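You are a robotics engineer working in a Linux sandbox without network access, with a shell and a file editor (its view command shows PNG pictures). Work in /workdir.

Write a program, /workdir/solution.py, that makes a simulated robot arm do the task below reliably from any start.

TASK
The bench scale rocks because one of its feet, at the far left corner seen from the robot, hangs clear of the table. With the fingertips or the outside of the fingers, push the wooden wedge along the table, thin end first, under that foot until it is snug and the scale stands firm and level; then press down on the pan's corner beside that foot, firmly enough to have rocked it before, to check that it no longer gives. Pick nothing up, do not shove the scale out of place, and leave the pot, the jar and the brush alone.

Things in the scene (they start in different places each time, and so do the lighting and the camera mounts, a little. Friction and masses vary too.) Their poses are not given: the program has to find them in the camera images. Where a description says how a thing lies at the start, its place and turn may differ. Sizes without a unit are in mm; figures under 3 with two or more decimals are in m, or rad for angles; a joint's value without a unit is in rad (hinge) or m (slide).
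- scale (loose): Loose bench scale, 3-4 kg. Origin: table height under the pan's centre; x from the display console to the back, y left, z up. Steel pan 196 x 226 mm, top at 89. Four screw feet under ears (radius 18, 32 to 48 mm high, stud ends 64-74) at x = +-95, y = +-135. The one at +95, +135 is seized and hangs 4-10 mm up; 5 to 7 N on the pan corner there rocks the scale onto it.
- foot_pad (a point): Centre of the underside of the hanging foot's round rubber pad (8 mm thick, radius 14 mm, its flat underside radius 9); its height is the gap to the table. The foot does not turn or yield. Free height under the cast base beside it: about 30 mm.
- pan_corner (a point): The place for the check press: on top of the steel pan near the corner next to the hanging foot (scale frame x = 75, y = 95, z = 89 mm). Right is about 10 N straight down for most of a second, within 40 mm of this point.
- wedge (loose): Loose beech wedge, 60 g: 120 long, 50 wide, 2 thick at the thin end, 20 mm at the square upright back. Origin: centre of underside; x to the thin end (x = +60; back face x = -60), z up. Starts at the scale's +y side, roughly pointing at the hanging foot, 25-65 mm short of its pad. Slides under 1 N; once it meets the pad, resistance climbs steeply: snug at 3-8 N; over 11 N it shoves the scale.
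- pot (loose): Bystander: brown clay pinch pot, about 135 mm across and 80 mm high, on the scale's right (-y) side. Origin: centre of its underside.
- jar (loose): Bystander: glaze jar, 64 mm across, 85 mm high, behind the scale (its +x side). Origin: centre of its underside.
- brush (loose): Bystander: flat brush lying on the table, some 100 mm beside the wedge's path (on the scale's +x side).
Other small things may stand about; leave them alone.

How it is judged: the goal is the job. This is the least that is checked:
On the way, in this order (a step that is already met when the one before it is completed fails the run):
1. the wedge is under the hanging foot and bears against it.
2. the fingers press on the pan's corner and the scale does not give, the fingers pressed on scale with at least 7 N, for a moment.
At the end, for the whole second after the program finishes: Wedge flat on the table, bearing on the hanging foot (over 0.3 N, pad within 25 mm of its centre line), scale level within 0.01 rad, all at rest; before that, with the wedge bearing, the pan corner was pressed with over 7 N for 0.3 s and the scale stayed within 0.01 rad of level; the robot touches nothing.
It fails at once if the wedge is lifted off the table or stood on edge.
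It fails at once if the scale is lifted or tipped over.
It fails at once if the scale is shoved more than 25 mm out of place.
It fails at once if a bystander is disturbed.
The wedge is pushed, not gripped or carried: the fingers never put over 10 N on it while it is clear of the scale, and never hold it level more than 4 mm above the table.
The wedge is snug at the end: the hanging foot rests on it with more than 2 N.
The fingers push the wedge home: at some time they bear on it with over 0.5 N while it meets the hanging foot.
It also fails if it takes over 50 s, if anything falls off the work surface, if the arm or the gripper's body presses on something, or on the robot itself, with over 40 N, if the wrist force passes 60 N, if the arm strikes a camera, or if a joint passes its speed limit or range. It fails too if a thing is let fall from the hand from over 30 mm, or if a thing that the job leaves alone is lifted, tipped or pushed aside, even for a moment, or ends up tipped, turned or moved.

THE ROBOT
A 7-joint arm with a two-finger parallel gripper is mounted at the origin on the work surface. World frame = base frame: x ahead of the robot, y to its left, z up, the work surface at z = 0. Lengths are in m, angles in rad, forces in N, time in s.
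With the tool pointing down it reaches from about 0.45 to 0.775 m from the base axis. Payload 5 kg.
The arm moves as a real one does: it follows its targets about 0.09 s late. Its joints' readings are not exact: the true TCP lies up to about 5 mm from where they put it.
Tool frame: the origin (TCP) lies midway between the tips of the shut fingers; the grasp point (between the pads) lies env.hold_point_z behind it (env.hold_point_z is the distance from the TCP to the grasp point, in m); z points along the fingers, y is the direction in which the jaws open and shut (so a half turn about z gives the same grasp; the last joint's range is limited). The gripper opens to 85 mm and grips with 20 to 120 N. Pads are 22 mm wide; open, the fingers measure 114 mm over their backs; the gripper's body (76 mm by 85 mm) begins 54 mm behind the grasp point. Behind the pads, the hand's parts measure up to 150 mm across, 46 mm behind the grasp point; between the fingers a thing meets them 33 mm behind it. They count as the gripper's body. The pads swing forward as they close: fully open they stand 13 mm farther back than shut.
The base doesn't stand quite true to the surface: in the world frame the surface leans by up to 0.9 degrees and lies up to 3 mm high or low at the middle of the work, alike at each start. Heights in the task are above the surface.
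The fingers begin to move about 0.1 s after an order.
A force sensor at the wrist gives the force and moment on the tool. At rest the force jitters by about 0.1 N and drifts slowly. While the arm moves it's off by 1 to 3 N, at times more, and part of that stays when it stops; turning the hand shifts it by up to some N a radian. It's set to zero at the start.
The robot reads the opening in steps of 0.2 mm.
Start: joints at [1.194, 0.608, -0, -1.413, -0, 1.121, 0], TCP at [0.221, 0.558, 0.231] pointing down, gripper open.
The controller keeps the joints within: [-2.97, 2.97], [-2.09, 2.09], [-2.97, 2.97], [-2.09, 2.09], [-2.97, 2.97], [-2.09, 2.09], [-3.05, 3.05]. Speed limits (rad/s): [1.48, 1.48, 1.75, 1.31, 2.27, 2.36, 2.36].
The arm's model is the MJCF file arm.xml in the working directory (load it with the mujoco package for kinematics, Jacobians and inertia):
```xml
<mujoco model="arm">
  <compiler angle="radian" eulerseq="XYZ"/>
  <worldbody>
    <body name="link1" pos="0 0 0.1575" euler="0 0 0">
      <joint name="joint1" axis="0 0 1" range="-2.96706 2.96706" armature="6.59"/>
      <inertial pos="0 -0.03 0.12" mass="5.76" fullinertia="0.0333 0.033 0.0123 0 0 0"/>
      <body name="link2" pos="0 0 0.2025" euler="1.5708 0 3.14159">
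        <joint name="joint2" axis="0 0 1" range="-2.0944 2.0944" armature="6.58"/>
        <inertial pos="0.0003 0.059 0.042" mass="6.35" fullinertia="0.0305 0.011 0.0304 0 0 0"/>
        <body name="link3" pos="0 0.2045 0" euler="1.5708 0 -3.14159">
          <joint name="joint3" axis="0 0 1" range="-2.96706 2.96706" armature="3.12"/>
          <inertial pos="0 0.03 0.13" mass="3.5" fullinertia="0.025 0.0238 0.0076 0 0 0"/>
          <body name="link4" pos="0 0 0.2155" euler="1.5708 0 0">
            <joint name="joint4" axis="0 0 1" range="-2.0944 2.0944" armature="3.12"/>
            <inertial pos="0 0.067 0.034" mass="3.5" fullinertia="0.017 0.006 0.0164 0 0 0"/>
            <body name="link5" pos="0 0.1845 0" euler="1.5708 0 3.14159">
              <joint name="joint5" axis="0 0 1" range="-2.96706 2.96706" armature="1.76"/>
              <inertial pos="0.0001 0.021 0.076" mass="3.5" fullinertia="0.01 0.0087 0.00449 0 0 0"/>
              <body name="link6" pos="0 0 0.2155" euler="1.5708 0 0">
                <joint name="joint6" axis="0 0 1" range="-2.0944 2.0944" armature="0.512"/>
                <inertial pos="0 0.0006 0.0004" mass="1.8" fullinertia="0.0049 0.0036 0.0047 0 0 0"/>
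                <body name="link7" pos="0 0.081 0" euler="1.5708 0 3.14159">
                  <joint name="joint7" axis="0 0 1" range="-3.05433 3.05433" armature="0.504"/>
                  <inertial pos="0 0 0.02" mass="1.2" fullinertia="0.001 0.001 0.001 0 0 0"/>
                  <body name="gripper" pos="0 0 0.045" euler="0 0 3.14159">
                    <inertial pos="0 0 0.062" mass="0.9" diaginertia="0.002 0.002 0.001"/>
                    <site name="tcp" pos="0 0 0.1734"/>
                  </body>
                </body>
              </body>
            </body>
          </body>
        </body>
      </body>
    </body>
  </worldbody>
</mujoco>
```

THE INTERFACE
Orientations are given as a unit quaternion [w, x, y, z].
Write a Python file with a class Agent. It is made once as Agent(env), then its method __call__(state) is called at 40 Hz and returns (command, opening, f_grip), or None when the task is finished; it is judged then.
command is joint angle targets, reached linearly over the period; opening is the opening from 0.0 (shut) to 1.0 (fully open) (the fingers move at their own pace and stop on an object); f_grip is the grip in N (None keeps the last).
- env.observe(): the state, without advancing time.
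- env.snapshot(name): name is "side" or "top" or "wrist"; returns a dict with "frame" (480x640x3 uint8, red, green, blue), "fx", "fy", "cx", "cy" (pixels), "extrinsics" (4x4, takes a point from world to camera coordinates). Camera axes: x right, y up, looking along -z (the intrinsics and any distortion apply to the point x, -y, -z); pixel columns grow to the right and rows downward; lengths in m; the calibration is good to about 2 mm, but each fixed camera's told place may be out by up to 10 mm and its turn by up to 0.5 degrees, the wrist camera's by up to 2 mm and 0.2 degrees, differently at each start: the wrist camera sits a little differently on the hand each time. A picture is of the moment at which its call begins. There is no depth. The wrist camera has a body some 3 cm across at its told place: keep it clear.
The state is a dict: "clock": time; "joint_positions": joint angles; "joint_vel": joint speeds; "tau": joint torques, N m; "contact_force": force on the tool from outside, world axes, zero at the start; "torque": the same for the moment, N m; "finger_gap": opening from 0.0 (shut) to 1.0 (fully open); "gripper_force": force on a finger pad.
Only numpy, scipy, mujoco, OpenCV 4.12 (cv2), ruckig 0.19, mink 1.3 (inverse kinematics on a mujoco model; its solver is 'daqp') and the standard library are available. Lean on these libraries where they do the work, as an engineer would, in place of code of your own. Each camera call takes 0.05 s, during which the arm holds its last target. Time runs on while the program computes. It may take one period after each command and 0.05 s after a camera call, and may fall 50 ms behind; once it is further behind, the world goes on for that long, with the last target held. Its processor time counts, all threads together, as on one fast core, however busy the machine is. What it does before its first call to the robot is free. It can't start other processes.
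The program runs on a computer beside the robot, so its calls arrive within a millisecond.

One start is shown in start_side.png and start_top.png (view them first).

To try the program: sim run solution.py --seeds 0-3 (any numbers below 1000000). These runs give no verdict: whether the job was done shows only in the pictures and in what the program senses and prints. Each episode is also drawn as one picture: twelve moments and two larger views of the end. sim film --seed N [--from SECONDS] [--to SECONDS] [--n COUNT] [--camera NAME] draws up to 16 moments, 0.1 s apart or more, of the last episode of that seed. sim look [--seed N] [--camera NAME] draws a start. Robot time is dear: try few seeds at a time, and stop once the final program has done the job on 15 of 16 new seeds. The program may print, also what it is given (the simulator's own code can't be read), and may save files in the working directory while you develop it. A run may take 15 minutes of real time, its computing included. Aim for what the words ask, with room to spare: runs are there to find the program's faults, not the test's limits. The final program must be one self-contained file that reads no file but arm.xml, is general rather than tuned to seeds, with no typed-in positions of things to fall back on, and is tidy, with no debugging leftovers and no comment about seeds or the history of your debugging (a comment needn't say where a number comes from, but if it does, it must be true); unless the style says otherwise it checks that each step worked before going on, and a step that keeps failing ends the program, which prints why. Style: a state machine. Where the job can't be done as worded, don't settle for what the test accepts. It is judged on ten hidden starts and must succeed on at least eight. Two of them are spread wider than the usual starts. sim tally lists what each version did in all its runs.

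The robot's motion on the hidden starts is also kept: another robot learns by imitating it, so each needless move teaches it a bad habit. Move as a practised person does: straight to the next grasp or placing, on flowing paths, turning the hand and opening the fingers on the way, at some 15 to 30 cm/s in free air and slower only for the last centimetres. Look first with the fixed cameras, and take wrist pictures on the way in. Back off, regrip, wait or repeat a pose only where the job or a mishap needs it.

View /workdir/start_side.png

View /workdir/start_top.png

```bash
cd /workdir; ls -la; sim --help; sim run --help; sim look --help; sim film --help; nproc; python -V
```

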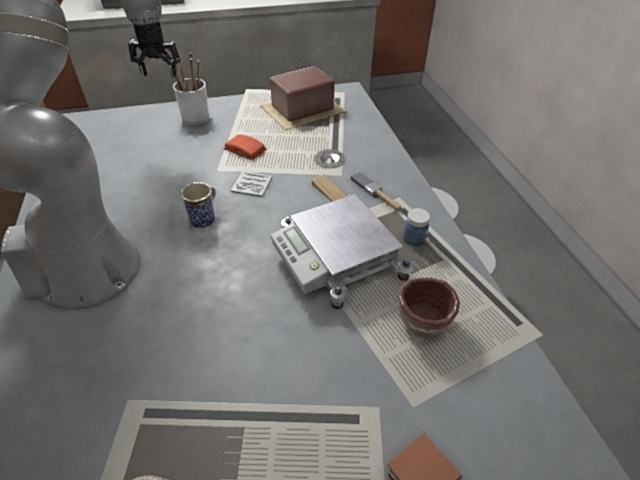

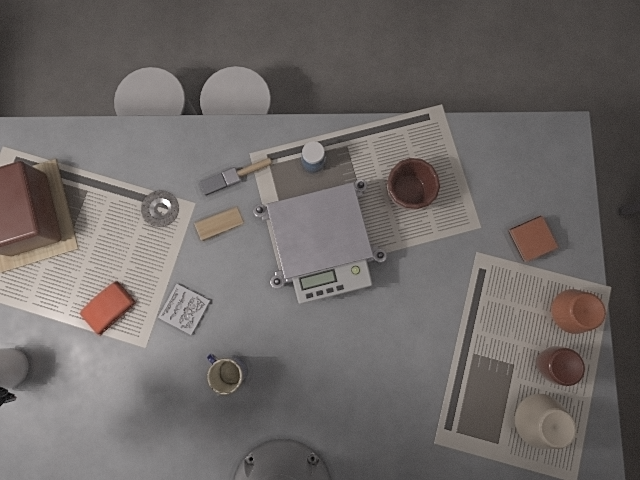

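```text
total 828
drwxr-xr-x  3 agent agent   4096 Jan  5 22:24 .
drwxr-xr-x 23 root  root    4096 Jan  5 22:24 ..
-rw-r--r--  1 agent agent   2247 Jan  1  1970 arm.xml
drwxr-xr-x  2 agent agent   4096 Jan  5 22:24 pics
-rw-r--r--  1 agent agent 411334 Jan  1  1970 start_side.png
-rw-r--r--  1 agent agent 417523 Jan  1  1970 start_top.png
usage: sim [-h] {run,look,film,tally} ...

positional arguments:
  {run,look,film,tally}

options:
  -h, --help            show this help message and exit
usage: sim run [-h] [--seeds SEEDS] [--film] program

positional arguments:
  program

options:
  -h, --help     show this help message and exit
  --seeds SEEDS
  --film
usage: sim look [-h] [--seed SEED] [--camera CAMERA]

options:
  -h, --help       show this help message and exit
  --seed SEED
  --camera CAMERA
usage: sim film [-h] [--seed SEED] [--from START] [--to STOP] [--n N]
                [--camera CAMERA]

options:
  -h, --help       show this help message and exit
  --seed SEED
  --from START
  --to STOP
  --n N
  --camera CAMERA
4
Python 3.13.15
```

```bash
cd /workdir; for s in 1 2 3 4 5 6 7 8; do sim look --seed $s --camera top; done; sim look --seed 1 --camera wrist; ls pics; sim tally
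```

```text
picture: /workdir/pics/look_1.png
picture: /workdir/pics/look_2.png
picture: /workdir/pics/look_3.png
picture: /workdir/pics/look_4.png
picture: /workdir/pics/look_5.png
picture: /workdir/pics/look_6.png
picture: /workdir/pics/look_7.png
picture: /workdir/pics/look_8.png
picture: /workdir/pics/look_9.png
look_1.png
look_2.png
look_3.png
look_4.png
look_5.png
look_6.png
look_7.png
look_8.png
look_9.png
no runs yet
```

```bash
cd /workdir; python -c "
import cv2,numpy as np
I=[cv2.imread(f'pics/look_{i}.png') for i in range(1,10)]
print([i.shape for i in I])
cv2.imwrite('m.png',np.vstack([np.hstack(I[i:i+3]) for i in (0,3,6)]))"
```

View /workdir/m.png

```text
[(480, 640, 3), (480, 640, 3), (480, 640, 3), (480, 640, 3), (480, 640, 3), (480, 640, 3), (480, 640, 3), (480, 640, 3), (480, 640, 3)]
```

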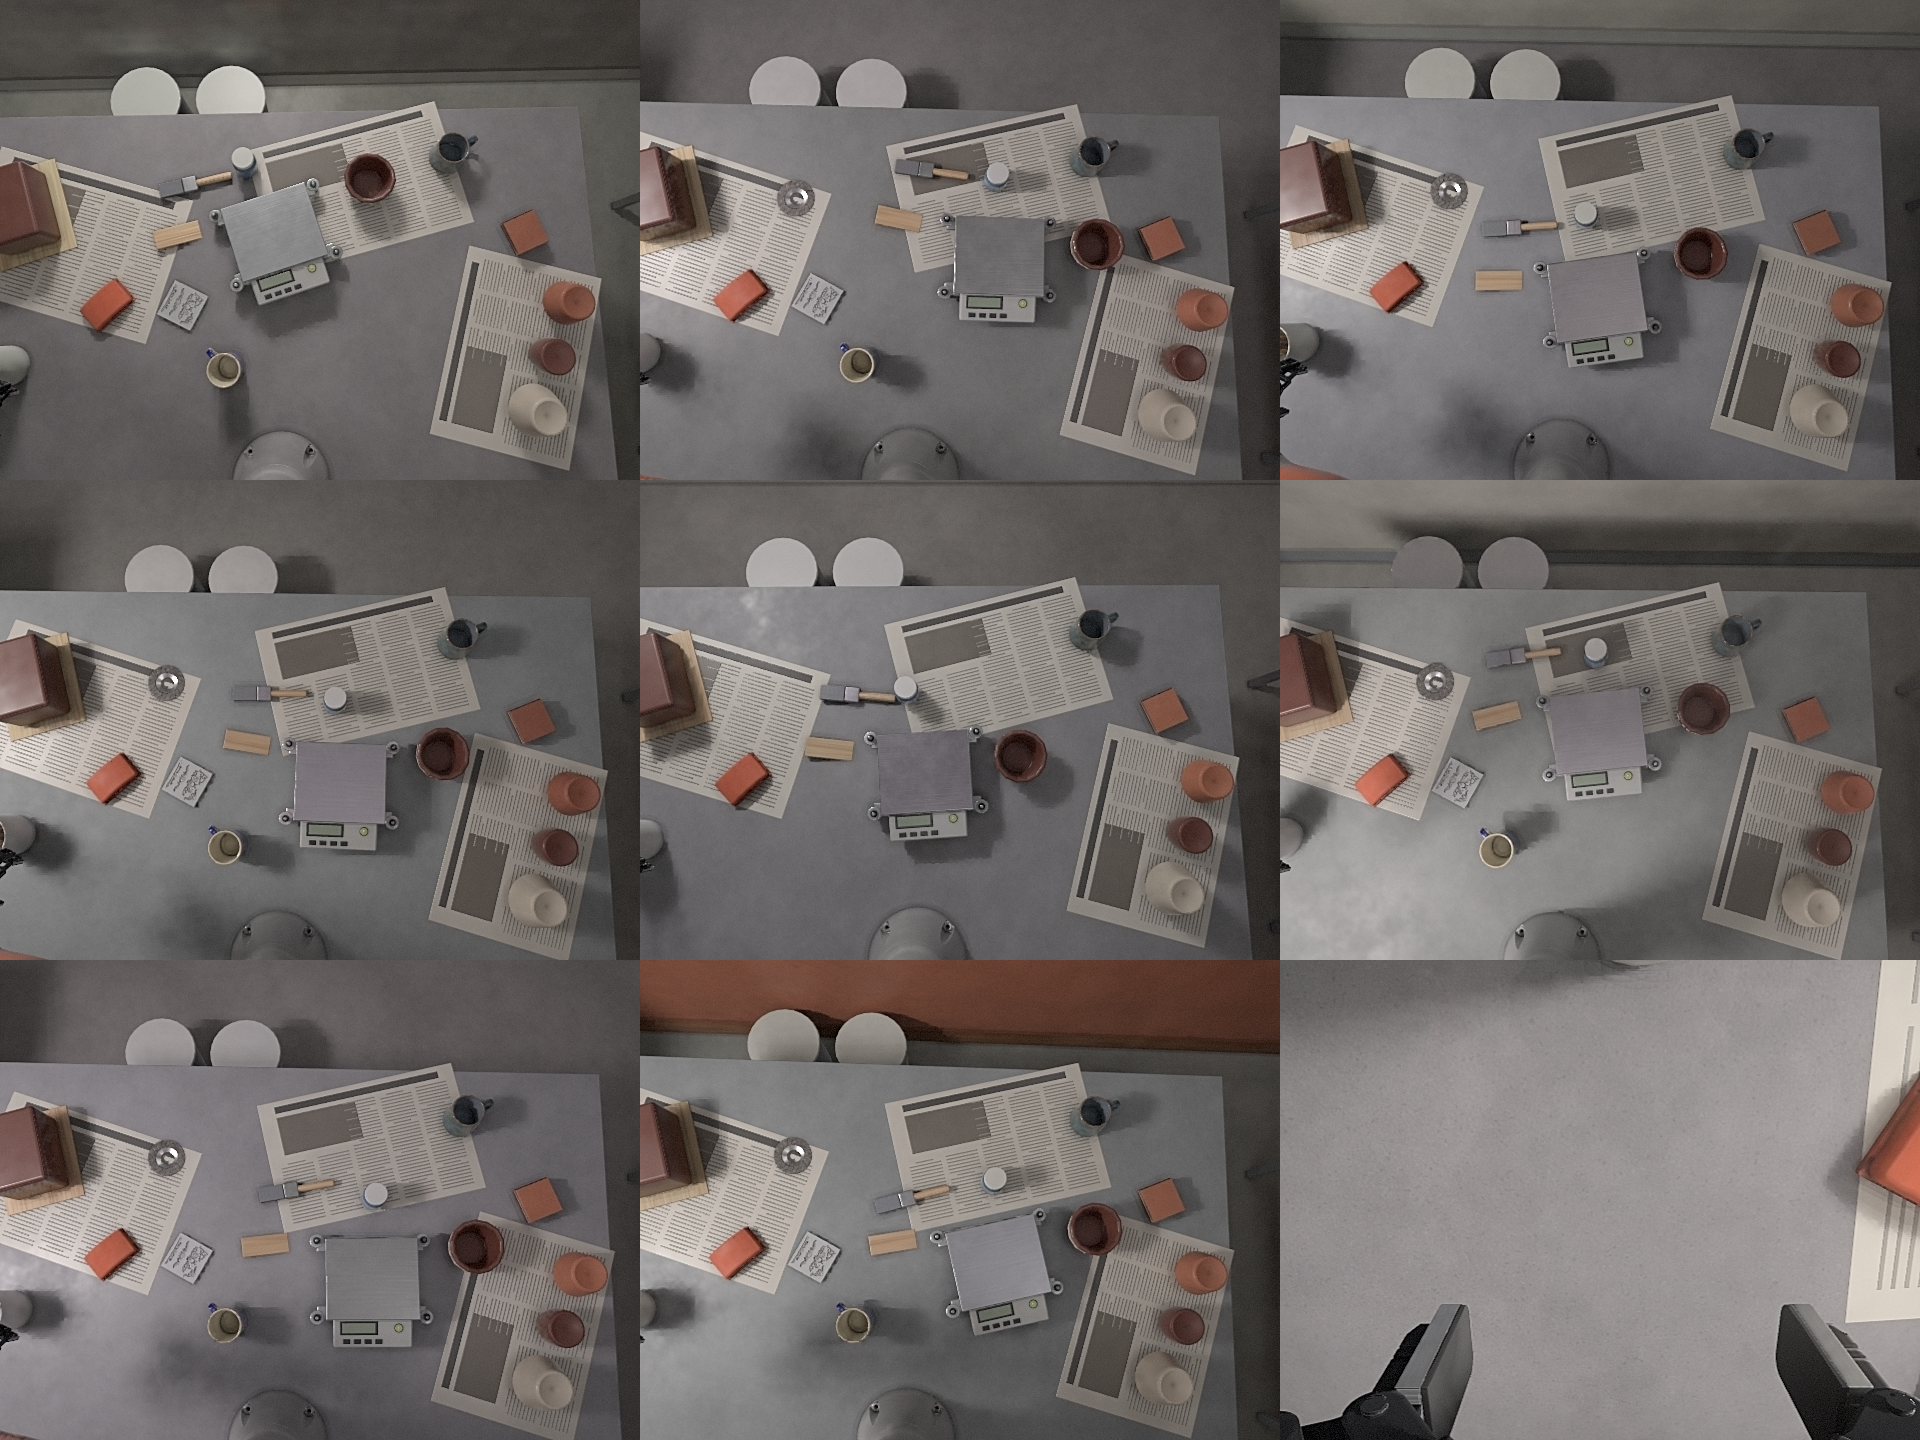

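```bash
cd /workdir; mkdir -p data; cat > probe0.py <<'E'
import numpy as np, pickle, time
class Agent:
    def __init__(s, env):
        s.env=env
    def __call__(s, st):
        d={n:s.env.snapshot(n) for n in ('top','side','wrist')}
        d['st']=st
        np.set_printoptions(precision=4,suppress=True)
        for n in ('top','side','wrist'):
            print(n,{k:v for k,v in d[n].items() if k not in('frame','extrinsics')}); print(np.linalg.inv(d[n]['extrinsics'])[:3])
        print(st, s.env.hold_point_z, [a for a in dir(s.env) if a[0]!='_'])
        pickle.dump(d,open('data/start_%d.pkl'%int(d['top']['frame'].sum()),'wb'))
        return None
E
sim run probe0.py --seeds 0-3; ls data
```

```text
seed 0: ran (1.45 s)
  peaks (forces smoothed over 0.04 s; joint_speed as a share of its limit): {'wrist_N': 0.03, 'joint_speed': 0.0}
  printed:
    top {'fx': 484.5986372667088, 'fy': 484.5986372667088, 'cx': 317.72553729548355, 'cy': 241.67966325428586}
    [[-0.0102  0.99   -0.1405  0.4277]
     [-0.9999 -0.0115 -0.0085 -0.1219]
     [-0.01    0.1404  0.99    1.2742]]
    side {'fx': 462.24211157621994, 'fy': 462.24211157621994, 'cx': 318.1429283705994, 'cy': 233.90624401499292}
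    [[ 0.9689  0.164  -0.1851  0.3835]
     [-0.2473  0.6527 -0.7161 -0.9245]
     [ 0.0034  0.7396  0.673   0.8463]]
    wrist {'fx': 532.9651410550558, 'fy': 532.9651410550558, 'cx': 317.9359478659628, 'cy': 237.62295120521506}
    [[ 0.9299  0.3488  0.117   0.2428]
     [-0.3679  0.8812  0.2969  0.639 ]
     [ 0.0005 -0.3191  0.9477  0.3748]]
    {'clock': 0.0, 'joint_positions': array([ 1.194 ,  0.6078,  0.    , -1.4132, -0.    ,  1.1206,  0.    ]), 'joint_vel': array([-0.0007, -0.0004, -0.0006, -0.    ,  0.0004,  0.0015,  0.0001]), 'tau': array([ -0.064 , -58.6233,  -0.5599,  23.6813,  -0.6503,   0.0497,
             0.004 ]), 'contact_force': array([0., 0., 0.]), 'torque': array([-0.0017, -0.0011, -0.0026]), 'gripper_force': 0.0, 'finger_gap': 0.9992622950819672} 0.0187 ['Unreachable', 'hold_point_z', 'observe', 'snapshot']
seed 1: ran (1.45 s)
  peaks (forces smoothed over 0.04 s; joint_speed as a share of its limit): {'wrist_N': 0.03, 'joint_speed': 0.0}
  printed:
    top {'fx': 484.5986372667088, 'fy': 484.5986372667088, 'cx': 317.72553729548355, 'cy': 241.67966325428586}
    [[-0.0198  0.9886 -0.1493  0.4052]
     [-0.9996 -0.0223 -0.0148 -0.11  ]
     [-0.0179  0.1489  0.9887  1.2921]]
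    side {'fx': 462.24211157621994, 'fy': 462.24211157621994, 'cx': 318.1429283705994, 'cy': 233.90624401499292}
    [[ 0.9621  0.2007 -0.1844  0.3831]
     [-0.2717  0.6533 -0.7067 -0.9108]
     [-0.0214  0.73    0.6831  0.8614]]
    wrist {'fx': 532.9651410550558, 'fy': 532.9651410550558, 'cx': 317.9359478659628, 'cy': 237.62295120521506}
    [[ 0.9299  0.3488  0.117   0.2428]
     [-0.3679  0.8812  0.2969  0.639 ]
     [ 0.0005 -0.3191  0.9477  0.3748]]
    {'clock': 0.0, 'joint_positions': array([ 1.194 ,  0.6078,  0.    , -1.4132,  0.    ,  1.1206, -0.    ]), 'joint_vel': array([-0.0006, -0.0001,  0.0008,  0.0006,  0.0005,  0.0009,  0.0003]), 'tau': array([ -0.0635, -58.619 ,  -0.5579,  23.6864,  -0.6465,   0.0514,
             0.0039]), 'contact_force': array([0., 0., 0.]), 'torque': array([ 0.0026, -0.0059,  0.0017]), 'gripper_force': 0.0, 'finger_gap': 0.9992622950819672} 0.0187 ['Unreachable', 'hold_point_z', 'observe', 'snapshot']
seed 2: ran (1.45 s)
  peaks (forces smoothed over 0.04 s; joint_speed as a share of its limit): {'wrist_N': 0.03, 'joint_speed': 0.0}
  printed:
    top {'fx': 484.5986372667088, 'fy': 484.5986372667088, 'cx': 317.72553729548355, 'cy': 241.67966325428586}
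    [[ 0.0138  0.9891 -0.1468  0.4201]
     [-0.9998  0.0156  0.0112 -0.0951]
     [ 0.0134  0.1466  0.9891  1.3021]]
    side {'fx': 462.24211157621994, 'fy': 462.24211157621994, 'cx': 318.1429283705994, 'cy': 233.90624401499292}
    [[ 0.9635  0.1776 -0.2004  0.3804]
     [-0.2675  0.6734 -0.6892 -0.9047]
     [ 0.0125  0.7176  0.6963  0.8839]]
    wrist {'fx': 532.9651410550558, 'fy': 532.9651410550558, 'cx': 317.9359478659628, 'cy': 237.62295120521506}
    [[ 0.9299  0.3488  0.117   0.2428]
     [-0.3679  0.8812  0.2969  0.639 ]
     [ 0.0005 -0.3191  0.9477  0.3748]]
    {'clock': 0.0, 'joint_positions': array([ 1.194 ,  0.6078,  0.    , -1.4132, -0.    ,  1.1206,  0.    ]), 'joint_vel': array([ 0.0005,  0.0002,  0.0004, -0.0005,  0.0004,  0.0006,  0.0001]), 'tau': array([ -0.0641, -58.6229,  -0.5643,  23.6812,  -0.6491,   0.05  ,
            -0.0007]), 'contact_force': array([0., 0., 0.]), 'torque': array([ 0.0006,  0.0034, -0.0018]), 'gripper_force': 0.0, 'finger_gap': 0.9992622950819672} 0.0187 ['Unreachable', 'hold_point_z', 'observe', 'snapshot']
seed 3: ran (1.45 s)
  peaks (forces smoothed over 0.04 s; joint_speed as a share of its limit): {'wrist_N': 0.03, 'joint_speed': 0.0}
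  printed:
    top {'fx': 484.5986372667088, 'fy': 484.5986372667088, 'cx': 317.72553729548355, 'cy': 241.67966325428586}
    [[ 0.0235  0.9929 -0.1162  0.4327]
     [-0.9996  0.0215 -0.0185 -0.1117]
     [-0.0159  0.1166  0.993   1.302 ]]
    side {'fx': 462.24211157621994, 'fy': 462.24211157621994, 'cx': 318.1429283705994, 'cy': 233.90624401499292}
    [[ 0.9646  0.1721 -0.2001  0.3629]
     [-0.2637  0.6603 -0.7032 -0.8969]
     [ 0.0111  0.731   0.6823  0.8491]]
    wrist {'fx': 532.9651410550558, 'fy': 532.9651410550558, 'cx': 317.9359478659628, 'cy': 237.62295120521506}
    [[ 0.9299  0.3488  0.117   0.2428]
     [-0.3679  0.8812  0.2969  0.639 ]
     [ 0.0005 -0.3191  0.9477  0.3748]]
    {'clock': 0.0, 'joint_positions': array([ 1.194 ,  0.6078, -0.    , -1.4132,  0.    ,  1.1206,  0.    ]), 'joint_vel': array([ 0.0001,  0.0003, -0.0001, -0.0004,  0.    , -0.0001, -0.    ]), 'tau': array([ -0.0597, -58.6211,  -0.5621,  23.6773,  -0.6493,   0.0525,
             0.0048]), 'contact_force': array([0., 0., 0.]), 'torque': array([-0.0017, -0.0024, -0.0036]), 'gripper_force': 0.0, 'finger_gap': 0.9992622950819672} 0.0187 ['Unreachable', 'hold_point_z', 'observe', 'snapshot']
4 run
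start_100429142.pkl
start_93362699.pkl
start_95674231.pkl
start_96373953.pkl
```

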